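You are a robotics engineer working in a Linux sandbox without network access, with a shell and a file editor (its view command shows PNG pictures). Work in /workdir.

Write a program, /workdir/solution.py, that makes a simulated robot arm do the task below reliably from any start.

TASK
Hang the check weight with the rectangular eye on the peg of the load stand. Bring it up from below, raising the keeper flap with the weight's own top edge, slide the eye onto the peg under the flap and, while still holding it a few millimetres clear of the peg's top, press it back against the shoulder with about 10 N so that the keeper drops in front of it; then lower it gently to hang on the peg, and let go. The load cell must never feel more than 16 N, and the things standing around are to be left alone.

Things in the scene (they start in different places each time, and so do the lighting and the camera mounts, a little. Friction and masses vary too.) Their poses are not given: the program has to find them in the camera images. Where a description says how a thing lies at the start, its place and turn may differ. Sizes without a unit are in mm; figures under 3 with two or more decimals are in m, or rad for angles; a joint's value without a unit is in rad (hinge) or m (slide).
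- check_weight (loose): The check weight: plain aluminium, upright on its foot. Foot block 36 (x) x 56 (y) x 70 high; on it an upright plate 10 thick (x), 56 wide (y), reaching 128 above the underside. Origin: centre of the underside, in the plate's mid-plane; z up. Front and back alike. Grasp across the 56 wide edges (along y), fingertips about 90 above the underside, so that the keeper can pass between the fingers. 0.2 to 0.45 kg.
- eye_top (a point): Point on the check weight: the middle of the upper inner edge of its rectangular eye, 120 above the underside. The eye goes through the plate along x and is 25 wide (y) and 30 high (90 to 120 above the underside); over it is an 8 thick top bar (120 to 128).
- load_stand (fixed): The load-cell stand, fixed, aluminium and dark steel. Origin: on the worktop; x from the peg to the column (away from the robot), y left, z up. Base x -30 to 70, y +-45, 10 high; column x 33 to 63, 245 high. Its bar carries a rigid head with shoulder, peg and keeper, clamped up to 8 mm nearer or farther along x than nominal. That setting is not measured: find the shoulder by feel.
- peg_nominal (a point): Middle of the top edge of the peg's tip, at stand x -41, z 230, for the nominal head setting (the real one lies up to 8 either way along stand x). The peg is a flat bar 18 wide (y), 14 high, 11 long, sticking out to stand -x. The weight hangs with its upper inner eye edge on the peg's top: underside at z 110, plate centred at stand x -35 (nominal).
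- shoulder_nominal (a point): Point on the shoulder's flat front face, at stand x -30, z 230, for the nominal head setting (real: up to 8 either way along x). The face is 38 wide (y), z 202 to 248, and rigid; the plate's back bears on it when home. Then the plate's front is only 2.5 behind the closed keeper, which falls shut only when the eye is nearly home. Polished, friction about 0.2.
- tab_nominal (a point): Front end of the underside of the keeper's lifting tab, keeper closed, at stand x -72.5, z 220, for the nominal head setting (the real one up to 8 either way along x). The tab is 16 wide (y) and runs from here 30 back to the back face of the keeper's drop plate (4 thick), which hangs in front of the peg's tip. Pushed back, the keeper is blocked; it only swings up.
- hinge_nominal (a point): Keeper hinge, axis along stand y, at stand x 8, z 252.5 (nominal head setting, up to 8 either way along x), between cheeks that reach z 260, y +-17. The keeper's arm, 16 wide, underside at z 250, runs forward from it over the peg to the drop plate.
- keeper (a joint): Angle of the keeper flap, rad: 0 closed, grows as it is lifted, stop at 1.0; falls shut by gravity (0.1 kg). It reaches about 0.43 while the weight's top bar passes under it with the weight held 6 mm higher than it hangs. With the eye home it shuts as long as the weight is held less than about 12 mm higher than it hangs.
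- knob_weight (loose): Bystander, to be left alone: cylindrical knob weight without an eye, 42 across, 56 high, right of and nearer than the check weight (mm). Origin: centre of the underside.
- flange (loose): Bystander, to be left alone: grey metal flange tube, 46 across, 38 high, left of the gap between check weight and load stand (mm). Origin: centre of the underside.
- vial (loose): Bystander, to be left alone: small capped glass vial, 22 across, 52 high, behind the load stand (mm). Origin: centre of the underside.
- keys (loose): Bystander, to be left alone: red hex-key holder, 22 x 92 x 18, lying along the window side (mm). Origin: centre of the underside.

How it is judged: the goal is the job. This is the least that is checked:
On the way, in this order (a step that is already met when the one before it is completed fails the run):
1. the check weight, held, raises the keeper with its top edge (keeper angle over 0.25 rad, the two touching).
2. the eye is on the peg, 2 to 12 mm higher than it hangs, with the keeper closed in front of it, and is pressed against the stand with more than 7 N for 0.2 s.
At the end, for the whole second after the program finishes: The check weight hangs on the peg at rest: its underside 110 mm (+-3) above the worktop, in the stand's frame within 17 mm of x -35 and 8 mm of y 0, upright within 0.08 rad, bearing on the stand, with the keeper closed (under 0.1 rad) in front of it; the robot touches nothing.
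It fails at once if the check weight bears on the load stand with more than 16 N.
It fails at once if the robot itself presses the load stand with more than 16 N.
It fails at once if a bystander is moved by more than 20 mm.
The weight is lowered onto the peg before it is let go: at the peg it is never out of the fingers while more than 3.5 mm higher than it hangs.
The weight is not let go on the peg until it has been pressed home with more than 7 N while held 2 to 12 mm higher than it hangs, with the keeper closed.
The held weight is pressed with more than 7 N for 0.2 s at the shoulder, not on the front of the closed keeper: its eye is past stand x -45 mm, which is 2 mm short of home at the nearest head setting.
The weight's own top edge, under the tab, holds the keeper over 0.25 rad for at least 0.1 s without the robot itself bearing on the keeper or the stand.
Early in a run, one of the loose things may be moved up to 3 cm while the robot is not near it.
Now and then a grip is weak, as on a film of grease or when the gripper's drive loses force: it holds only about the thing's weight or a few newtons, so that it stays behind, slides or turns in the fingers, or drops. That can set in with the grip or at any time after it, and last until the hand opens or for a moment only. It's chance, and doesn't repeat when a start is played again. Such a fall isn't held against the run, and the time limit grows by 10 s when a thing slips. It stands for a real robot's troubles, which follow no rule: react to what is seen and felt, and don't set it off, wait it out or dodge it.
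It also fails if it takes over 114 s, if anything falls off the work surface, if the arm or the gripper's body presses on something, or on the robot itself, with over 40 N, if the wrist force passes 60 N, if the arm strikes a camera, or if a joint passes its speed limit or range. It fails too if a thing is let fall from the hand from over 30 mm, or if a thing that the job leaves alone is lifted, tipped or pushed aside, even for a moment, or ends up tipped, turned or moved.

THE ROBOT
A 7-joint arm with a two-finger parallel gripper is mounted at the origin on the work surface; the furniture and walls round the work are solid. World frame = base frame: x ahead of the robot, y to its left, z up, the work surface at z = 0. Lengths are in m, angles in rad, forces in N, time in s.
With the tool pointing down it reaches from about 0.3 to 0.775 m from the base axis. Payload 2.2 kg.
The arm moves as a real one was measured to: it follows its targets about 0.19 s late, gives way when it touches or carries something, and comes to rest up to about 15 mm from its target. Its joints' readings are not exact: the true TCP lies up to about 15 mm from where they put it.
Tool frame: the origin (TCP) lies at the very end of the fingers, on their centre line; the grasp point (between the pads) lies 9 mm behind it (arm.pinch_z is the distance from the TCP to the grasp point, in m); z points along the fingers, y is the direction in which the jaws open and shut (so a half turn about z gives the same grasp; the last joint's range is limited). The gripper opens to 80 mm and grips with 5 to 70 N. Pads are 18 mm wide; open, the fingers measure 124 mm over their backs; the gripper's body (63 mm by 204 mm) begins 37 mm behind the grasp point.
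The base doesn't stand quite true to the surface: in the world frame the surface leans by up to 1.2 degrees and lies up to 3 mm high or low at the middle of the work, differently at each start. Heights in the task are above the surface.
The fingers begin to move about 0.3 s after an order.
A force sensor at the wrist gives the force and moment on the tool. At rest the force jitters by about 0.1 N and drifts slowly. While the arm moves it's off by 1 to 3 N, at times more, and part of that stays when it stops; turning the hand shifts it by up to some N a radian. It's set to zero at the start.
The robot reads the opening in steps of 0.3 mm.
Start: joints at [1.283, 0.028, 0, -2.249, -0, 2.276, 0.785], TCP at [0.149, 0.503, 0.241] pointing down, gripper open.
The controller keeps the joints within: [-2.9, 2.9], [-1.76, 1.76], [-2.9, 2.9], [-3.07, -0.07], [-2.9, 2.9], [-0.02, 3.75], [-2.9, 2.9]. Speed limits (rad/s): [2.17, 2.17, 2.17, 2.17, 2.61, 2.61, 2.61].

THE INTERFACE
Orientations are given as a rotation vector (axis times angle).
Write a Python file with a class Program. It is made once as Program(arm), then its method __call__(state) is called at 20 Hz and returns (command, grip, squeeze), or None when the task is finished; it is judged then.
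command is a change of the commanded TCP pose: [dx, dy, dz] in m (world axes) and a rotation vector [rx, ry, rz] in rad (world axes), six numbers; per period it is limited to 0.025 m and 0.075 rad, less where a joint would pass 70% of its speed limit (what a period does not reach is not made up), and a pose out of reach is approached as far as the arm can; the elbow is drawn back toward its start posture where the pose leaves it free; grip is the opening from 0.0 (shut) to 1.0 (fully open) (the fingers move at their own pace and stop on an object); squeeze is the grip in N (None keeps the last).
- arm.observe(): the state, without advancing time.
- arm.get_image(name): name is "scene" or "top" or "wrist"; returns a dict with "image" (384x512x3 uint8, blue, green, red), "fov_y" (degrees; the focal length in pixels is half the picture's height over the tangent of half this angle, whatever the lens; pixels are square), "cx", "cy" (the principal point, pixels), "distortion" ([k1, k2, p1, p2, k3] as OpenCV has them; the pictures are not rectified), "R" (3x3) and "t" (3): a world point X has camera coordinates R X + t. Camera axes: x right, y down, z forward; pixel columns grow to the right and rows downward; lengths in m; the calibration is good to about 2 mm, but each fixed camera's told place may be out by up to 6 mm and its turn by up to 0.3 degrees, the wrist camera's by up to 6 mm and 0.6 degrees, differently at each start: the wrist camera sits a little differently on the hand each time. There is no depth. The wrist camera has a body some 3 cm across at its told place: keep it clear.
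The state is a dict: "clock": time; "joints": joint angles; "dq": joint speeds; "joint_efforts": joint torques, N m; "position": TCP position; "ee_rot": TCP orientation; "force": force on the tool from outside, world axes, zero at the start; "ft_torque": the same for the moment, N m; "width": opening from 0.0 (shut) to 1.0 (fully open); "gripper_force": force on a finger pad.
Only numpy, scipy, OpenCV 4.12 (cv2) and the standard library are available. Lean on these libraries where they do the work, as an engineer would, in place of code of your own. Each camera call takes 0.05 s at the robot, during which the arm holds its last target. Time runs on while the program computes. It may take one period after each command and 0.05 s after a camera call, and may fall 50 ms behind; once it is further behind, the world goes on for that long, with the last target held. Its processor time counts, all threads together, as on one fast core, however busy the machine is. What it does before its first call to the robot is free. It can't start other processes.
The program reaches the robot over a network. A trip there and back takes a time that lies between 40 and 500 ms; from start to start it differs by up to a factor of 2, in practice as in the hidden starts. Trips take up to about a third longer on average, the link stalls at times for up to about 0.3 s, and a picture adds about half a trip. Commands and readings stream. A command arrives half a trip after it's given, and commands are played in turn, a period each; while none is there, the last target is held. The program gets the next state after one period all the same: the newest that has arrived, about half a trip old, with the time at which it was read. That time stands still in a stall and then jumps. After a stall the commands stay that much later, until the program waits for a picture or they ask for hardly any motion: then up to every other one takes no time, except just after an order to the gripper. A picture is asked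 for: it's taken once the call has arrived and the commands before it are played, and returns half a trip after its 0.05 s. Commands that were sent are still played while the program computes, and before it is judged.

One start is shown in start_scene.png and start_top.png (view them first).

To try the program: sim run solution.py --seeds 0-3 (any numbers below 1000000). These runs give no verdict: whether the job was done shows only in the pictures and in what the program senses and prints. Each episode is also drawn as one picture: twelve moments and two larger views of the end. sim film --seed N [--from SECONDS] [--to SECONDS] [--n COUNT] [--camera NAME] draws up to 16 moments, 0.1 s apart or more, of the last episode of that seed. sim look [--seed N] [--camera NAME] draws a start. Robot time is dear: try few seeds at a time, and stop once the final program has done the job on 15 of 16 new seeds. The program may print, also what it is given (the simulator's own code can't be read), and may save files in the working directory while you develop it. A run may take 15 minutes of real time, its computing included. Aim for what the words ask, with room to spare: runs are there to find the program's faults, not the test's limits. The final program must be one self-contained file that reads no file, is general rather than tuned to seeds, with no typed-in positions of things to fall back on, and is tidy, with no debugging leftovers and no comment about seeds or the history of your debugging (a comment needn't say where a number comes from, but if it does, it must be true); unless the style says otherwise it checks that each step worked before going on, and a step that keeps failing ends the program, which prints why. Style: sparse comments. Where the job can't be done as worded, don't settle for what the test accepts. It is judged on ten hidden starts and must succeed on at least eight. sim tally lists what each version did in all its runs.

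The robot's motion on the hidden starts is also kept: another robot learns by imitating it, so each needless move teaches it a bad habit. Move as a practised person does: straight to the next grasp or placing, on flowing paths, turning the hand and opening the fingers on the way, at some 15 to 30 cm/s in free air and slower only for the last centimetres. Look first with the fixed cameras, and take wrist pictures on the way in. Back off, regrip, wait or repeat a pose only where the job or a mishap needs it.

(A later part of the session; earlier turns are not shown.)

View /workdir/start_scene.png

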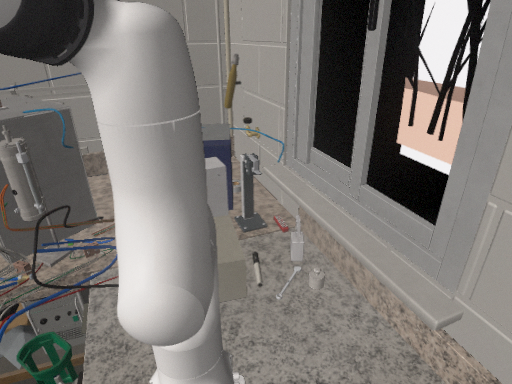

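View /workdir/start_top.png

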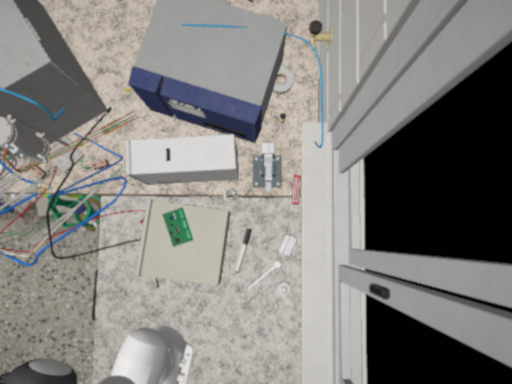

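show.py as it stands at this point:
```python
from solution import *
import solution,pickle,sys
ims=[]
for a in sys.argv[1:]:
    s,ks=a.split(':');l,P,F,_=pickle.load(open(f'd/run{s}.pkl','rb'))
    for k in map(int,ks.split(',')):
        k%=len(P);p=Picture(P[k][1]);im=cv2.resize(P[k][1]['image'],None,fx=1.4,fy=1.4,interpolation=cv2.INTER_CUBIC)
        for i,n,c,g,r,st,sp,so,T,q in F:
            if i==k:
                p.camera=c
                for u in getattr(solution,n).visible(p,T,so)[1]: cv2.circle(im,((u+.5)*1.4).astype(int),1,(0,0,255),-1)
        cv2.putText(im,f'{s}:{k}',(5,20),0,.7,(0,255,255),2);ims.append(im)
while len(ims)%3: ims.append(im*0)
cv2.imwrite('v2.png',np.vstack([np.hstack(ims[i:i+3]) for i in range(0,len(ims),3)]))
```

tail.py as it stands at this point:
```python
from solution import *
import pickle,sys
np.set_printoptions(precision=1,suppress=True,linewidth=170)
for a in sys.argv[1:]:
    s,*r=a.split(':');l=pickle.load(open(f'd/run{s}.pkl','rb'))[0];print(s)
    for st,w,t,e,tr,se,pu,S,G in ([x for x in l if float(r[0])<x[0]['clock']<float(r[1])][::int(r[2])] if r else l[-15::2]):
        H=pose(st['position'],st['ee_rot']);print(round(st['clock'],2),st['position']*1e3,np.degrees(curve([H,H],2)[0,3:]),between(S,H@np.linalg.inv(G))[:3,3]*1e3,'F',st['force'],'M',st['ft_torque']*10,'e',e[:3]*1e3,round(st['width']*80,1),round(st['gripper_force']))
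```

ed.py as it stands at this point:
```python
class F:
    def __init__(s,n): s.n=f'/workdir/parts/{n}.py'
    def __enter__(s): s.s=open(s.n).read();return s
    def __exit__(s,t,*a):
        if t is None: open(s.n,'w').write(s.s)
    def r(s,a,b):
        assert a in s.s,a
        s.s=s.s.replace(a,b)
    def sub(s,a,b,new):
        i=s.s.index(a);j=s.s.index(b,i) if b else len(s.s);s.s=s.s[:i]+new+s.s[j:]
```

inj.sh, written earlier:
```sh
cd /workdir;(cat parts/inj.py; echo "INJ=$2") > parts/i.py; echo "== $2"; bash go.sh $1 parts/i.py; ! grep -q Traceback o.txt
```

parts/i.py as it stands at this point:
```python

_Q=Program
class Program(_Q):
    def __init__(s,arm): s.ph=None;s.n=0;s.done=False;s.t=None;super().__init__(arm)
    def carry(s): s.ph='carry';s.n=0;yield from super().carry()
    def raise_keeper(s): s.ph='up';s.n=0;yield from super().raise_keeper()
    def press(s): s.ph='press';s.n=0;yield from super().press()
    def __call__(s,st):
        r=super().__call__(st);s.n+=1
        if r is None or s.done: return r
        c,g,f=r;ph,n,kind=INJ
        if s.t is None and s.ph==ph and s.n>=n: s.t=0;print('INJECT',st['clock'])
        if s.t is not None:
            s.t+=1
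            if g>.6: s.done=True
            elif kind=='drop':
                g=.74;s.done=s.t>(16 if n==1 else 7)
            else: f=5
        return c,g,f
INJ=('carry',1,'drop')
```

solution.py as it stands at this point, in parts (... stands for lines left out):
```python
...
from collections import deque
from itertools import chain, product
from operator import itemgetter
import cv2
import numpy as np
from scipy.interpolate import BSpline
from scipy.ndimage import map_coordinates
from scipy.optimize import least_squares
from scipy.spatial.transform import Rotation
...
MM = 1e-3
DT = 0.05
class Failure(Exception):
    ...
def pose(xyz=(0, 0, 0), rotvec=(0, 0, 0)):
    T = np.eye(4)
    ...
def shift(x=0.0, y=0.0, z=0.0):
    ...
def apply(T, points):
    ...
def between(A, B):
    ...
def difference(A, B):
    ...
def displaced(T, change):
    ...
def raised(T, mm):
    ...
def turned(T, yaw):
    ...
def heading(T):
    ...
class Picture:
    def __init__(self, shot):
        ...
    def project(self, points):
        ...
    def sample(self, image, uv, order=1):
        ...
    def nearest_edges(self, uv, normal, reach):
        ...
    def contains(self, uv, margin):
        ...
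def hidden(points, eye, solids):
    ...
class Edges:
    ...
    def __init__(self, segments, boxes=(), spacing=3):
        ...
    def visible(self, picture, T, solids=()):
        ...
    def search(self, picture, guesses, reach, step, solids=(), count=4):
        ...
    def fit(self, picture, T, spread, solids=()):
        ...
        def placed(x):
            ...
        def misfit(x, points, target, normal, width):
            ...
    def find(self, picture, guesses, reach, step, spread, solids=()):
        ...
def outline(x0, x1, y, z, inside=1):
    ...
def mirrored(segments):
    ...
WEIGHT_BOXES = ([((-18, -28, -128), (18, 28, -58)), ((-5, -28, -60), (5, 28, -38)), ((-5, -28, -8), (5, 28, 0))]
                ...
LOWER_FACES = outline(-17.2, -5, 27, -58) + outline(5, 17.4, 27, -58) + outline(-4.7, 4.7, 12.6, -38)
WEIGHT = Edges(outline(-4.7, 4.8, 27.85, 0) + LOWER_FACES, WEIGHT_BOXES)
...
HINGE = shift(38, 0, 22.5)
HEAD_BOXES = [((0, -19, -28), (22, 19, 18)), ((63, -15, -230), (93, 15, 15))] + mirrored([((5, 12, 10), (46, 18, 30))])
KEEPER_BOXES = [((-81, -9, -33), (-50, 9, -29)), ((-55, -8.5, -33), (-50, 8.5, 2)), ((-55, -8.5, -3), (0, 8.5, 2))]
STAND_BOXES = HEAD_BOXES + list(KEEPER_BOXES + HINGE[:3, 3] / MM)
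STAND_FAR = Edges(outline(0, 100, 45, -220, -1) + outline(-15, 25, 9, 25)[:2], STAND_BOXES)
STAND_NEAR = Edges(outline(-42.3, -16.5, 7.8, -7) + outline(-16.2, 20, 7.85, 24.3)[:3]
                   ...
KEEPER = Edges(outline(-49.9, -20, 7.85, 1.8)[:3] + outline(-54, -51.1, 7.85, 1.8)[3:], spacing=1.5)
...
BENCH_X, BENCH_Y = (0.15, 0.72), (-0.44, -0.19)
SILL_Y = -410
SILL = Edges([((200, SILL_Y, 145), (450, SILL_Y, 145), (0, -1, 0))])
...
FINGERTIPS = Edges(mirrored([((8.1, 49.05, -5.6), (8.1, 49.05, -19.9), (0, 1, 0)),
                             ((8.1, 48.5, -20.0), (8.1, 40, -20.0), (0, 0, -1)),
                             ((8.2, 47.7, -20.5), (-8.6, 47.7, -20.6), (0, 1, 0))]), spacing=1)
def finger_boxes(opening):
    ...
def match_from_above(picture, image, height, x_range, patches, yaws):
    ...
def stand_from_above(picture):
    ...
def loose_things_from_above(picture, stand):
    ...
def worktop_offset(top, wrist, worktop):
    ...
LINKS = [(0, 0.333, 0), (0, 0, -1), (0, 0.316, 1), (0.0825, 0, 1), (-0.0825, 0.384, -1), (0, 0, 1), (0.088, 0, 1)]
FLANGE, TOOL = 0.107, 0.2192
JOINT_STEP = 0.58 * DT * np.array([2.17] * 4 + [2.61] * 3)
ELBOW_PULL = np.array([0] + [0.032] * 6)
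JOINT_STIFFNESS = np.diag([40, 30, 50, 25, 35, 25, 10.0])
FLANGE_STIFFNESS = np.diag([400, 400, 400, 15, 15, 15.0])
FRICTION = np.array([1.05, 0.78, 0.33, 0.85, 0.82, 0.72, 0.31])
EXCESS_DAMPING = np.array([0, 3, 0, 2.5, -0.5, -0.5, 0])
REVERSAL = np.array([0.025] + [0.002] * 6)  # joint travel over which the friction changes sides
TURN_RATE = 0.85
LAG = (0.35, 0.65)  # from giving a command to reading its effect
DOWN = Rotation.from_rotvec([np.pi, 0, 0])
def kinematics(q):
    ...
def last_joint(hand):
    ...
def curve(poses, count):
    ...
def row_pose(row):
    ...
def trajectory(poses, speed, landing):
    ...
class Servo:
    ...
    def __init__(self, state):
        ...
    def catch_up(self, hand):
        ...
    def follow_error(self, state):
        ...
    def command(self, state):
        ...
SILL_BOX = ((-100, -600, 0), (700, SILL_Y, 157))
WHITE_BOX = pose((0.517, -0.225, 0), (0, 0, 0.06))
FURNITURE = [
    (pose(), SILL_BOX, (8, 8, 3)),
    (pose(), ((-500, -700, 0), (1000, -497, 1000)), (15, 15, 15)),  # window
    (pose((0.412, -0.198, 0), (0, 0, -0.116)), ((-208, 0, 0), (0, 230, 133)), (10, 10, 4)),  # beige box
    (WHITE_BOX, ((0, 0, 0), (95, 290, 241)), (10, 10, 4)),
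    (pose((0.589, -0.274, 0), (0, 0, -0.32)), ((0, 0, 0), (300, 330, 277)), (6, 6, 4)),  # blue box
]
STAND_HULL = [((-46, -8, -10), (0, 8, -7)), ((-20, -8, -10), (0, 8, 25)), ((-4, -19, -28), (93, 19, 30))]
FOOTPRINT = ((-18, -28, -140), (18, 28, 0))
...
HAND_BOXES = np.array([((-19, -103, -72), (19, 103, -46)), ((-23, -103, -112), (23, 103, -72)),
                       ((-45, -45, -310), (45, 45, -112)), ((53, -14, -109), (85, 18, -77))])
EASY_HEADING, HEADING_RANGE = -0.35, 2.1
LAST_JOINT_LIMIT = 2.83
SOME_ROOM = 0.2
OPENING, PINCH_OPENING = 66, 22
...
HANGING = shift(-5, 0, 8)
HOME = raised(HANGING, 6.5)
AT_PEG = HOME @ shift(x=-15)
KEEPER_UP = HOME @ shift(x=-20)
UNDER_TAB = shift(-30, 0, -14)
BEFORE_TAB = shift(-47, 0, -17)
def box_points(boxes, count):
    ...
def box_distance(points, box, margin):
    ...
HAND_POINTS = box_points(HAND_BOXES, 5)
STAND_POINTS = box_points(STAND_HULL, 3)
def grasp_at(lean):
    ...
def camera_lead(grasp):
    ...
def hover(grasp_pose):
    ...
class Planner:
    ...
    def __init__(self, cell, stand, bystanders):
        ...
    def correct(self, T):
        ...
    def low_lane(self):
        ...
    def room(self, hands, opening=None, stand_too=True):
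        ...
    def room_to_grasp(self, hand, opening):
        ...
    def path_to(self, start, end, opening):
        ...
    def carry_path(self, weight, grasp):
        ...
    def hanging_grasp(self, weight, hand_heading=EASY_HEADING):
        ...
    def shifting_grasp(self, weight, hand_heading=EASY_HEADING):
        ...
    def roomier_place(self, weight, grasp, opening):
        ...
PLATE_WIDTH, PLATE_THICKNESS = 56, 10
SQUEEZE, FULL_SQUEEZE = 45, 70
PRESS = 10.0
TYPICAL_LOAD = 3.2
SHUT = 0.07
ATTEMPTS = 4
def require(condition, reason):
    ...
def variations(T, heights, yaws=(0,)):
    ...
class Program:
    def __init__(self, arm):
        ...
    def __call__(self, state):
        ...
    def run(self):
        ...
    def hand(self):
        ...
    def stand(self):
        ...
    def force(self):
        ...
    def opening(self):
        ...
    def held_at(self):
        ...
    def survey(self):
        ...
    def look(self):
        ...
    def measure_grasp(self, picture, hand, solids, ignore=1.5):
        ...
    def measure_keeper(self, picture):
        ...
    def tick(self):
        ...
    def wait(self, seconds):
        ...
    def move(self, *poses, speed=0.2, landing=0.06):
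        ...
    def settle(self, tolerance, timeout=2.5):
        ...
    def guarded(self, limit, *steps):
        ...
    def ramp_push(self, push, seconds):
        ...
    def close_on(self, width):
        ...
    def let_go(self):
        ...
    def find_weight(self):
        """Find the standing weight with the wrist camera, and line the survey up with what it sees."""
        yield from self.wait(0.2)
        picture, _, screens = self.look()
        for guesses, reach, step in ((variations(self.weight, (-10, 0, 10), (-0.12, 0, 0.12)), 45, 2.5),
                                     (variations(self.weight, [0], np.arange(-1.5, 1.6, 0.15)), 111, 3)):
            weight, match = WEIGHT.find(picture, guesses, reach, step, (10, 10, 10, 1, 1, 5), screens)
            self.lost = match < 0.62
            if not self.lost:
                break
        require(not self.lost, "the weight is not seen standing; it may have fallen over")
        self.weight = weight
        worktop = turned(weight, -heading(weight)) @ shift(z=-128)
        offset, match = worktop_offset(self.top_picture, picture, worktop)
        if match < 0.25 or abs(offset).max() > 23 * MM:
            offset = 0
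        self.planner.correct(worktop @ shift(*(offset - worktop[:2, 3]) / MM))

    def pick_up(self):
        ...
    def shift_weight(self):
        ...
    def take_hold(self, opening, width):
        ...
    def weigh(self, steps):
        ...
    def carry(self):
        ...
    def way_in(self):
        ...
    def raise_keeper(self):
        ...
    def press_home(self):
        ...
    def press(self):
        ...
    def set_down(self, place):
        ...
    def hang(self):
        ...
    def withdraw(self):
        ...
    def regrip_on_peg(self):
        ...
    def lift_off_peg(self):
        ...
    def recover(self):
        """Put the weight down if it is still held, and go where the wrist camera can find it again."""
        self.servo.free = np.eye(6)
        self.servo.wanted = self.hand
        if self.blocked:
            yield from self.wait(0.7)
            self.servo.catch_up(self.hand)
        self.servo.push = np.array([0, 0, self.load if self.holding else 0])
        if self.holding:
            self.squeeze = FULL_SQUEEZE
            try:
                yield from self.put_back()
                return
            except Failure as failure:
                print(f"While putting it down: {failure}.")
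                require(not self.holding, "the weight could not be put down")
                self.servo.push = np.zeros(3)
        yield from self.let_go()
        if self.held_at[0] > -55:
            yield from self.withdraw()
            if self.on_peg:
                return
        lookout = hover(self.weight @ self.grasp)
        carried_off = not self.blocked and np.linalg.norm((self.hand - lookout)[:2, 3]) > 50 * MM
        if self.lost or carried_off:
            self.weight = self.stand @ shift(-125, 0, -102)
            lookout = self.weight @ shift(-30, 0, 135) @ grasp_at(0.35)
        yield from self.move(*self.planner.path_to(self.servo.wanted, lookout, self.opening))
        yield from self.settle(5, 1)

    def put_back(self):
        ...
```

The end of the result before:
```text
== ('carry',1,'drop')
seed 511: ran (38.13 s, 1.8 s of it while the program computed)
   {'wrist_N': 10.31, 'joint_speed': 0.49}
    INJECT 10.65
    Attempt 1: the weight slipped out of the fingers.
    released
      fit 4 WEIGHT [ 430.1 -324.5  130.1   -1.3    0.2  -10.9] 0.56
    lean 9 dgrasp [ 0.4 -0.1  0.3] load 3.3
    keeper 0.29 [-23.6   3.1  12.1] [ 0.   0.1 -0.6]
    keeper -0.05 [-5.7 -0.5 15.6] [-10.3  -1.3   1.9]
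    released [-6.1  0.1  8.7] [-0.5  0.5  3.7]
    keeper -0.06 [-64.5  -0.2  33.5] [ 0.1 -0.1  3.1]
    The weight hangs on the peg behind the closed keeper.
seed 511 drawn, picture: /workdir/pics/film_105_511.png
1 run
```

```bash
cd /workdir && python3 -c "
import pickle,numpy as np,glob
from solution import *
np.set_printoptions(precision=1,suppress=True)
l,P,F,m=pickle.load(open('d/run511.pkl','rb'))
for f in F: print(f[0],f[1],f[4],f[-2][:3,3]*1e3,round(np.degrees(heading(f[-2]))),round(f[-1],2))
print(sorted(round(float(f[-1]),2) for n in glob.glob('d/run*.pkl') for f in pickle.load(open(n,'rb'))[2] if f[1]=='WEIGHT' and f[4]==45))
"; python3 show.py 511:2,511:4
```

View /workdir/v2.png

```text
0 STAND_FAR 24 [ 573.9 -321.3  230.1] 9 0.86
0 SILL 14 [14.  -9.3 -0. ] 0 1.0
1 FINGERTIPS 10 [148.8 502.1 241.7] 74 1.0
2 WEIGHT 45 [ 431.1 -330.1  130.7] -11 1.0
3 WEIGHT 9 [ 431.9 -329.6  131.8] -11 0.95
4 WEIGHT 45 [ 430.1 -324.5  130.1] -11 0.56
4 WEIGHT 111 [ 428.6 -333.3  129.7] -11 0.89
5 WEIGHT 9 [ 431.8 -329.8  131.7] -11 0.95
6 STAND_NEAR 21 [ 579.7 -321.3  233.1] 10 0.93
6 WEIGHT 0 [ 486.7 -339.5  212.2] 9 0.93
7 KEEPER 4 [ 616.6 -317.7  258. ] 9 0.91
7 WEIGHT 0 [ 556.6 -325.2  245.5] 10 0.94
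8 KEEPER 4 [ 614.1 -318.3  255.9] 10 0.98
8 WEIGHT 0 [ 574.8 -325.5  248.9] 10 0.87
9 KEEPER 4 [ 616.  -317.7  255.6] 10 0.88
9 WEIGHT 5 [ 573.6 -325.   240.1] 10 0.82
[0.0, 0.36, 0.39, 0.44, 0.45, 0.47, 0.56, 0.68, 0.86, 0.86, 0.86, 0.87, 0.87, 0.87, 0.87, 0.87, 0.88, 0.89, 0.89, 0.89, 0.91, 0.93, 0.93, 0.93, 0.94, 0.94, 0.94, 0.94, 0.94, 0.94, 0.95, 0.95, 0.95, 0.97, 0.98, 0.99, 0.99, 0.99, 0.99, 0.99, 0.99, 1.0, 1.0, 1.0, 1.0, 1.0, 1.0]
Traceback (most recent call last):
  File "/workdir/show.py", line 5, in <module>
    s,ks=a.split(':');l,P,F,_=pickle.load(open(f'd/run{s}.pkl','rb'))
    ^^^^
ValueError: too many values to unpack (expected 2)
```

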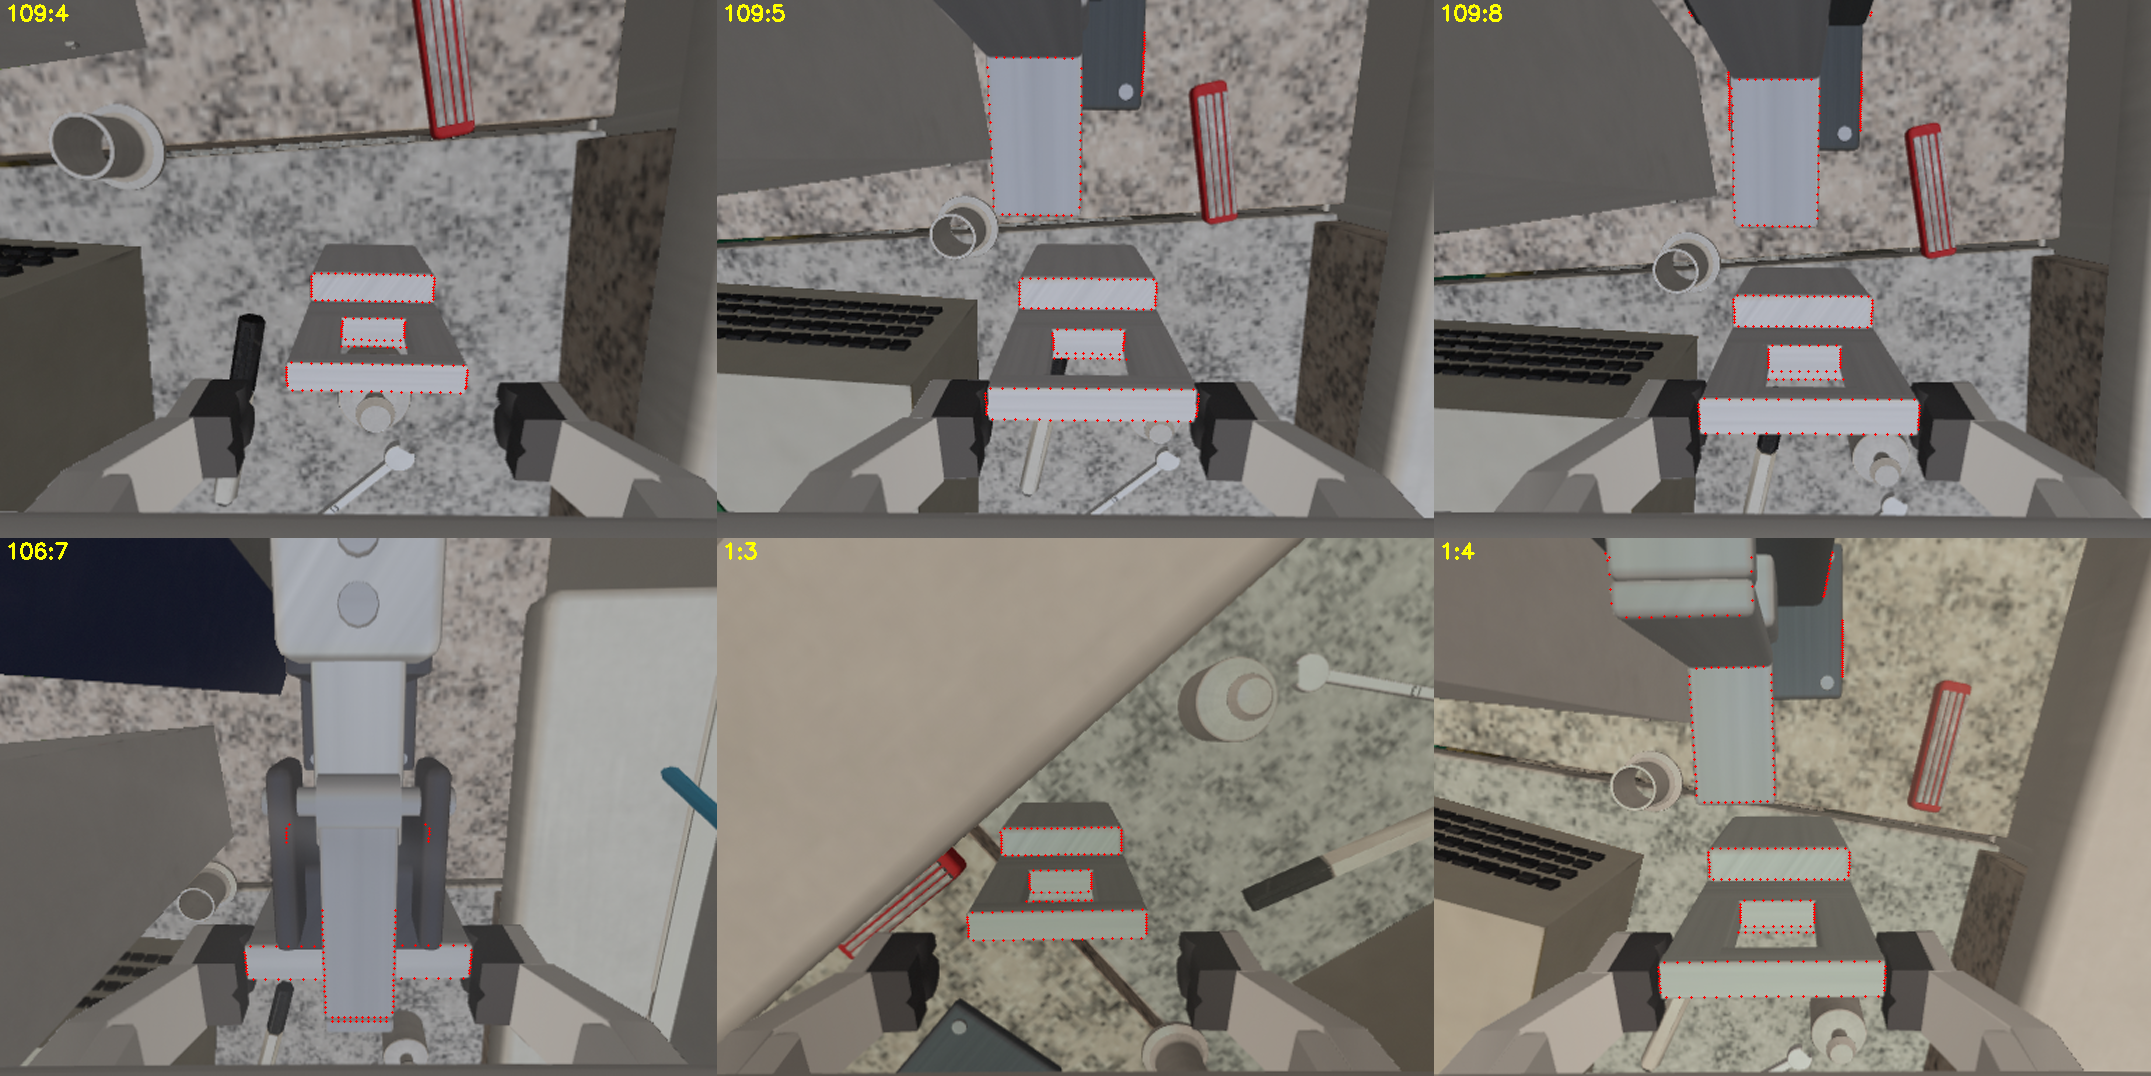

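```bash
cd /workdir && python3 show.py 511:2,4,5; python3 tail.py 511:10:19:10 | cut -c1-200
```

View /workdir/v2.png

```text
511
10.02 [ 432.5 -329.3  121.8] [-11.1  -8.7  -0.6] [-146.2   17.2 -100.3] F [-0.9  0.1  0.3] M [0.8 2.6 0.2] e [ 0.8 -0.7 -0.8] 66.1 0
10.53 [ 432.7 -329.4  121.6] [-11.1  -8.7  -0.6] [-146.    17.1 -100.5] F [-0.6  0.2 -0.1] M [0.7 2.6 0.1] e [ 0.6 -0.6 -0.5] 64.9 0
11.03 [ 432.8 -329.4  121.5] [-11.1  -8.7  -0.6] [-145.9   17.  -100.6] F [-1.4  0.4  0.9] M [1.6 3.2 0.1] e [ 0.4 -0.5 -0.4] 55.6 10
11.51 [ 437.9 -331.5  152.3] [-11.   -9.3  -0.8] [-141.7   13.8  -69.9] F [ 0.2  1.  -0.7] M [0.9 2.8 0.2] e [-4.7  1.6 -0.6] 59.1 0
12.03 [ 468.6 -335.3  213.4] [-0.6 -9.3 -1.1] [-112.8    4.3   -8.4] F [-0.5  0.7 -0.4] M [0.4 2.6 0.1] e [ -0.3   1.7 -12.8] 59.1 0
12.52 [ 491.7 -337.8  206.5] [ 8.4 -8.4 -1.2] [-90.4  -2.1 -15.1] F [-0.7 -0.2 -0. ] M [-0.1  2.6  0.2] e [-1.1  2.  -4.9] 45.0 0
13.01 [ 491.1 -339.6  205.4] [ 5.8 -8.3 -0.6] [-91.2  -3.8 -16.2] F [-0.4  0.2 -0.1] M [-0.2  2.6  0.1] e [-7.4  2.8  2.1] 52.5 0
13.52 [ 490.6 -339.7  205.2] [ 5.4 -8.3 -0.6] [-91.6  -3.8 -16.5] F [-0.4  0.1 -0.2] M [-0.2  2.3 -0. ] e [-6.9  3.   2.3] 65.9 0
14.03 [ 471.1 -339.   247.3] [  6.3 -11.6  -1.5] [-111.9   -0.2   25.4] F [ 1.1 -0.3  1.3] M [0.2 2.6 0.2] e [-1.3  0.1  2. ] 66.1 0
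14.5 [ 430.7 -344.5  252.7] [  9.  -18.   -1.1] [-154.     0.7   30. ] F [-0.5  0.2  0.1] M [-0.3  5.3  0.1] e [ 1.4 -0.3  0.2] 66.1 0
16.33 [ 427.1 -344.5  252.6] [  9.7 -19.5  -1. ] [-155.     4.7   30.8] F [-0.5  0.  -0. ] M [-0.6  5.5  0.2] e [ 2.6 -0.6  0.4] 66.1 0
16.82 [ 426.  -344.5  252.1] [  6.2 -17.8  -0.7] [-155.7    5.    30.4] F [-0.8 -0.4 -0.4] M [-0.7  5.1  0.2] e [3.7 1.2 0.9] 66.1 0
17.33 [ 428.7 -333.   217.7] [ -8.9 -10.   -0.8] [-149.2   16.6   -3.5] F [0.6 0.3 1. ] M [ 0.7  2.7 -0. ] e [ 1.2 -1.6 -4.5] 66.1 0
17.82 [ 427.2 -334.2  152.5] [-11.2  -8.5  -0.8] [-149.8   16.4  -68.7] F [-0.9  0.5 -0.2] M [0.9 2.6 0.1] e [2.7 0.4 1.4] 66.1 0
18.83 [ 427.4 -334.6  142.1] [-11.2  -8.6  -1. ] [-149.5   16.2  -79.1] F [-0.8  0.2  0.1] M [0.9 2.5 0.1] e [ 2.4  0.8 -0. ] 66.1 0
```

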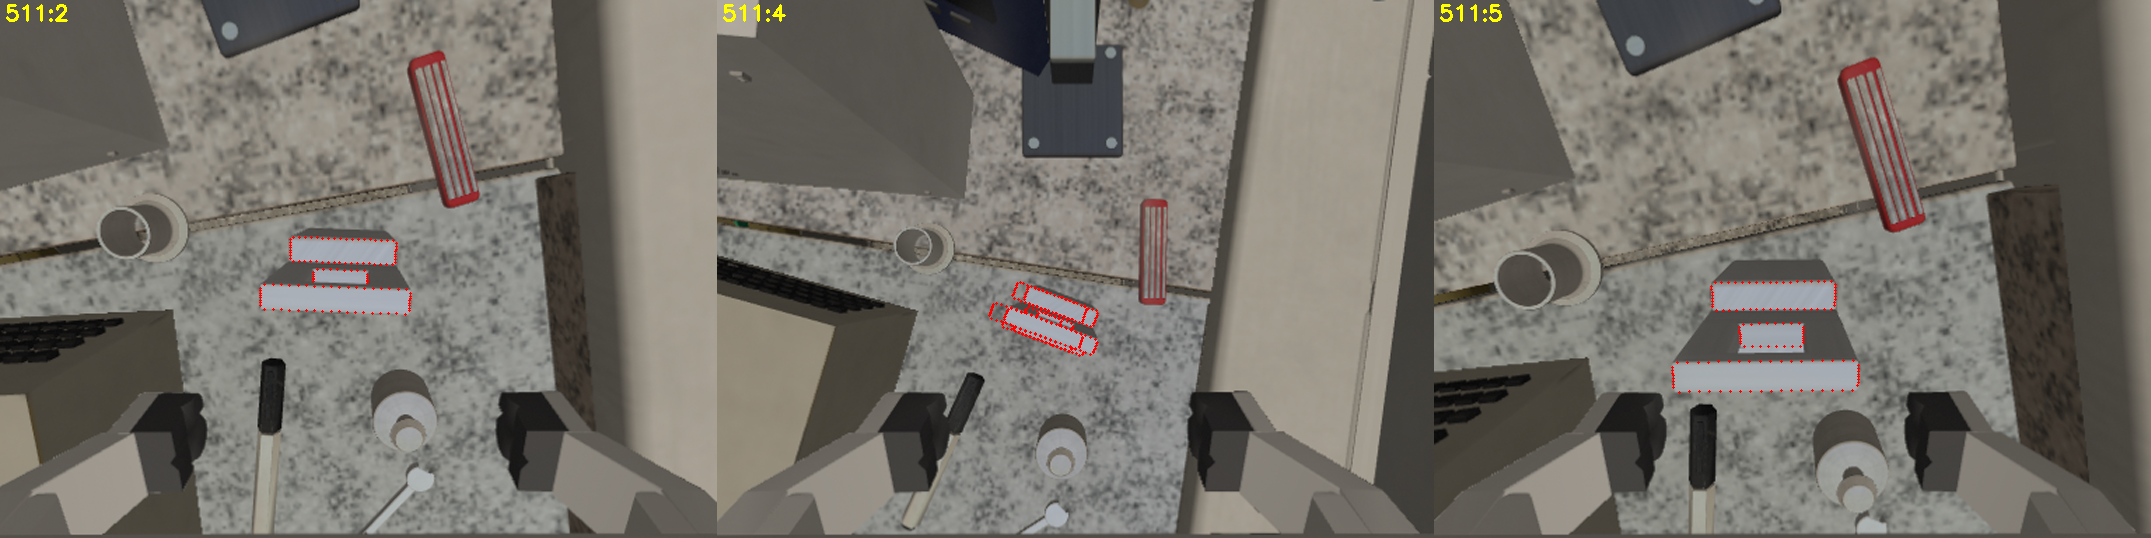

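```bash
cd /workdir && cat > p4.py <<'E'
from ed import F
with F('e_task') as f:
    f.sub('''        for guesses, reach, step in ((variations(self.weight, (-10''','''        require(not self.lost''','''        fits = []
        for guesses, reach, step in ((variations(self.weight, (-10, 0, 10), (-0.12, 0, 0.12)), 45, 2.5),
                                     (variations(self.weight, [0], np.arange(-1.5, 1.6, 0.15)), 111, 3)):
            fits.append(WEIGHT.find(picture, guesses, reach, step, (10, 10, 10, 1, 1, 5), screens))
            weight, match = max(fits, key=itemgetter(1))
            if match > 0.75:
                break
        self.lost = match < 0.6
''')
    f.r('''        carried_off = not self.blocked and np.linalg.norm((self.hand - lookout)[:2, 3]) > 50 * MM
        if self.lost or carried_off:
''','''        if self.lost:  # it may have fallen anywhere on the way
''')
E
python3 p4.py;  bash inj.sh 511 "('carry',1,'drop')" && md5sum solution.py && sim run solution.py --seeds 600-615 > final2.txt; cat final2.txt
```

```text
== ('carry',1,'drop')
seed 511: ran (36.78 s, 1.1 s of it while the program computed)
   {'wrist_N': 10.38, 'joint_speed': 0.27}
    INJECT 10.8417
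    Attempt 1: the weight slipped out of the fingers.
    released
    lean 9 dgrasp [ 0.4 -0.2  0.7] load 3.1
    keeper 0.34 [-24.2   2.8  11.8] [ 0.2 -0.3 -0.7]
    keeper -0.05 [-5.3 -0.3 15.6] [-10.1  -1.4   1.7]
    released [-6.1  0.3  8.4] [-0.3  0.3  3.8]
    keeper -0.10 [-63.6  -0.4  34.2] [0.1 0.1 3.7]
    The weight hangs on the peg behind the closed keeper.
seed 511 drawn, picture: /workdir/pics/film_106_511.png
1 run
f6c7064b28540e3530c1cd45f5c199a6  solution.py
seed 600: ran (29.25 s, 0.84 s of it while the program computed)
  peaks (forces smoothed over 0.04 s; joint_speed as a share of its limit): {'wrist_N': 10.35, 'joint_speed': 0.6}
  printed:
    The weight hangs on the peg behind the closed keeper.
seed 601: ran (26.88 s, 0.85 s of it while the program computed)
  peaks (forces smoothed over 0.04 s; joint_speed as a share of its limit): {'wrist_N': 10.67, 'joint_speed': 0.32}
  printed:
    The weight hangs on the peg behind the closed keeper.
seed 602: ran (47.35 s, 1.01 s of it while the program computed)
  peaks (forces smoothed over 0.04 s; joint_speed as a share of its limit): {'wrist_N': 12.22, 'joint_speed': 0.4}
  printed:
    Attempt 1: the keeper did not fall shut.
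    The weight hangs on the peg behind the closed keeper.
seed 603: ran (28.73 s, 0.87 s of it while the program computed)
  peaks (forces smoothed over 0.04 s; joint_speed as a share of its limit): {'wrist_N': 9.76, 'joint_speed': 0.59}
  printed:
    The weight hangs on the peg behind the closed keeper.
seed 604: ran (27.09 s, 0.87 s of it while the program computed)
  peaks (forces smoothed over 0.04 s; joint_speed as a share of its limit): {'wrist_N': 9.72, 'joint_speed': 0.56}
  printed:
    The weight hangs on the peg behind the closed keeper.
seed 605: ran (63.63 s, 1.25 s of it while the program computed)
  peaks (forces smoothed over 0.04 s; joint_speed as a share of its limit): {'wrist_N': 9.04, 'joint_speed': 0.7}
  printed:
    Attempt 1: the hand does not get down to the weight.
    Attempt 2: the hand does not get down to the weight.
    The weight hangs on the peg behind the closed keeper.
seed 606: ran (40.16 s, 1.16 s of it while the program computed)
  peaks (forces smoothed over 0.04 s; joint_speed as a share of its limit): {'wrist_N': 10.36, 'joint_speed': 0.56}
  printed:
    The weight hangs on the peg behind the closed keeper.
seed 607: ran (30.55 s, 0.68 s of it while the program computed)
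  peaks (forces smoothed over 0.04 s; joint_speed as a share of its limit): {'wrist_N': 10.34, 'joint_speed': 0.41}
  printed:
    The weight hangs on the peg behind the closed keeper.
seed 608: ran (27.18 s, 0.88 s of it while the program computed)
  peaks (forces smoothed over 0.04 s; joint_speed as a share of its limit): {'wrist_N': 10.25, 'joint_speed': 0.63}
  printed:
    The weight hangs on the peg behind the closed keeper.
seed 609: ran (27.64 s, 0.82 s of it while the program computed)
  peaks (forces smoothed over 0.04 s; joint_speed as a share of its limit): {'wrist_N': 10.54, 'joint_speed': 0.28}
  printed:
    The weight hangs on the peg behind the closed keeper.
seed 610: ran (43.01 s, 1.07 s of it while the program computed)
  peaks (forces smoothed over 0.04 s; joint_speed as a share of its limit): {'wrist_N': 10.6, 'joint_speed': 0.45}
  printed:
    Attempt 1: the keeper did not fall shut.
    The weight hangs on the peg behind the closed keeper.
seed 611: ran (71.32 s, 1.62 s of it while the program computed)
  peaks (forces smoothed over 0.04 s; joint_speed as a share of its limit): {'wrist_N': 11.44, 'joint_speed': 0.38}
  printed:
    Attempt 1: the keeper did not fall shut.
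    Attempt 2: the keeper did not fall shut.
    Attempt 3: the keeper did not fall shut.
    Attempt 4: the keeper did not fall shut.
    Stopped: the weight was not pressed home in 4 attempts.
seed 612: ran (28.64 s, 0.91 s of it while the program computed)
  peaks (forces smoothed over 0.04 s; joint_speed as a share of its limit): {'wrist_N': 9.76, 'joint_speed': 0.52}
  printed:
    The weight hangs on the peg behind the closed keeper.
seed 613: ran (27.98 s, 0.81 s of it while the program computed)
  peaks (forces smoothed over 0.04 s; joint_speed as a share of its limit): {'wrist_N': 9.5, 'joint_speed': 0.35}
  printed:
    The weight hangs on the peg behind the closed keeper.
seed 614: ran (36.03 s, 1.37 s of it while the program computed)
  peaks (forces smoothed over 0.04 s; joint_speed as a share of its limit): {'wrist_N': 9.91, 'joint_speed': 0.42}
  printed:
    The weight hangs on the peg behind the closed keeper.
seed 615: ran (26.98 s, 1.06 s of it while the program computed)
  peaks (forces smoothed over 0.04 s; joint_speed as a share of its limit): {'wrist_N': 10.12, 'joint_speed': 0.37}
  printed:
    The weight hangs on the peg behind the closed keeper.
seed 600 drawn, picture: /workdir/pics/film_122_600.png
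seed 601 drawn, picture: /workdir/pics/film_122_601.png
seed 602 drawn, picture: /workdir/pics/film_122_602.png
seed 603 drawn, picture: /workdir/pics/film_122_603.png
seed 604 drawn, picture: /workdir/pics/film_122_604.png
seed 605 drawn, picture: /workdir/pics/film_122_605.png
seed 606 drawn, picture: /workdir/pics/film_122_606.png
seed 607 drawn, picture: /workdir/pics/film_122_607.png
seed 608 drawn, picture: /workdir/pics/film_122_608.png
seed 609 drawn, picture: /workdir/pics/film_122_609.png
seed 610 drawn, picture: /workdir/pics/film_122_610.png
seed 611 drawn, picture: /workdir/pics/film_122_611.png
seed 612 drawn, picture: /workdir/pics/film_122_612.png
seed 613 drawn, picture: /workdir/pics/film_122_613.png
seed 614 drawn, picture: /workdir/pics/film_122_614.png
seed 615 drawn, picture: /workdir/pics/film_122_615.png
16 run
```

```bash
cd /workdir && python3 -c "
import cv2,numpy as np
ims=[]
for s in range(600,616):
    i=cv2.resize(cv2.imread(f'pics/film_122_{s}.png')[675:,:600],(480,360));cv2.putText(i,str(s),(400,25),0,.8,(0,255,255),2);ims.append(i)
cv2.imwrite('v.png',np.vstack([np.hstack(ims[i:i+4]) for i in range(0,16,4)]))"; sim film --seed 611 --from 13 --to 24 --n 16 --camera wrist; sim film --seed 605 --from 7 --to 50 --n 16 --camera wrist
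```

View /workdir/v.png

```text
picture: /workdir/pics/part_0_611.png
picture: /workdir/pics/part_1_605.png
```

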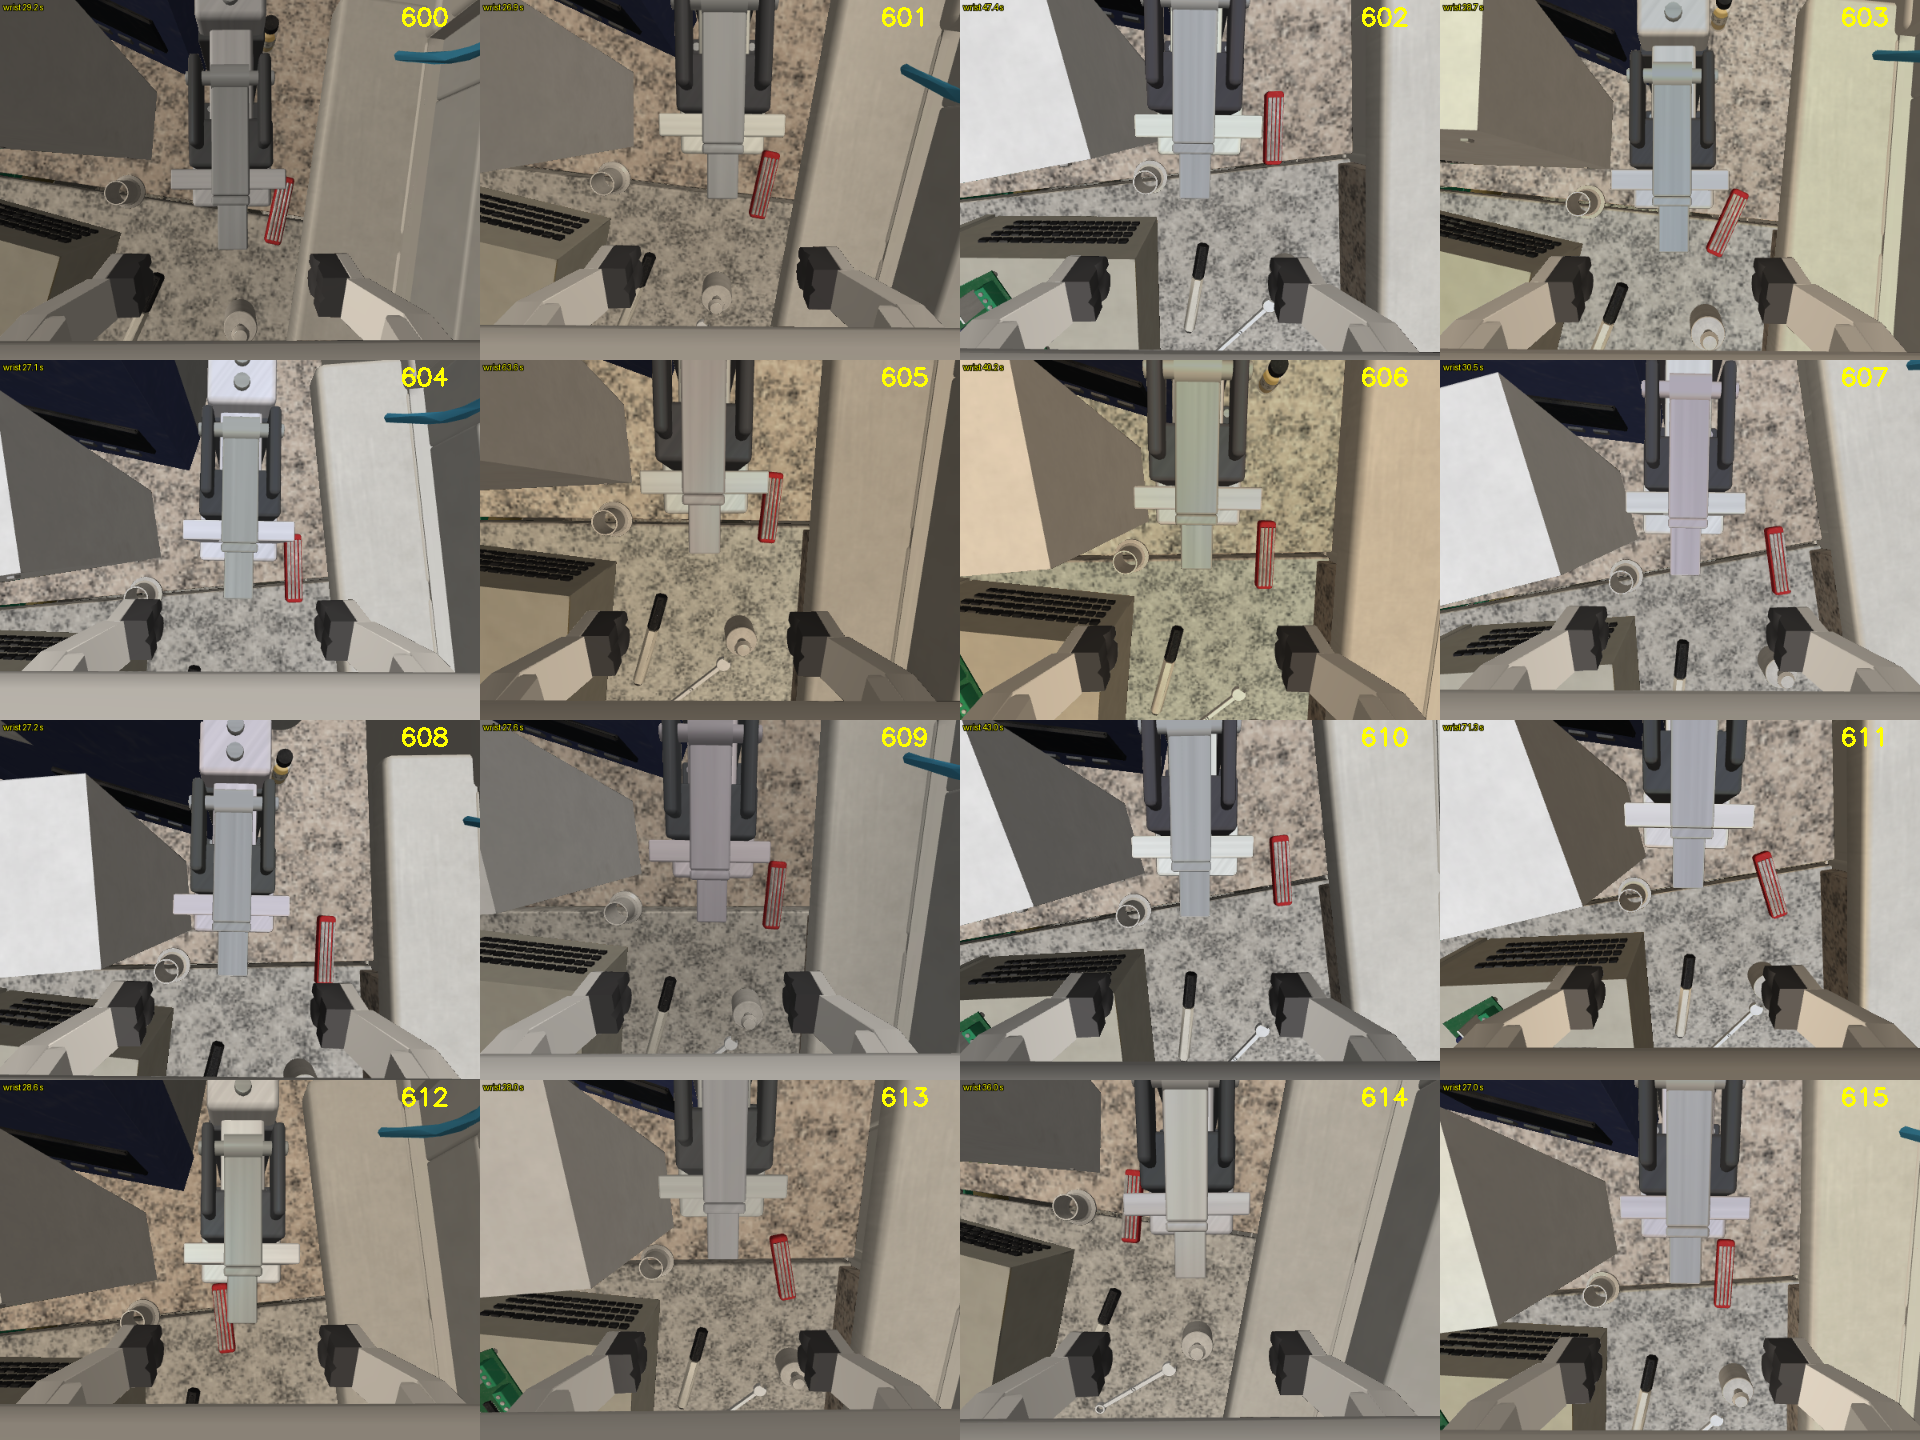

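View /workdir/pics/part_0_611.png

View /workdir/pics/part_1_605.png

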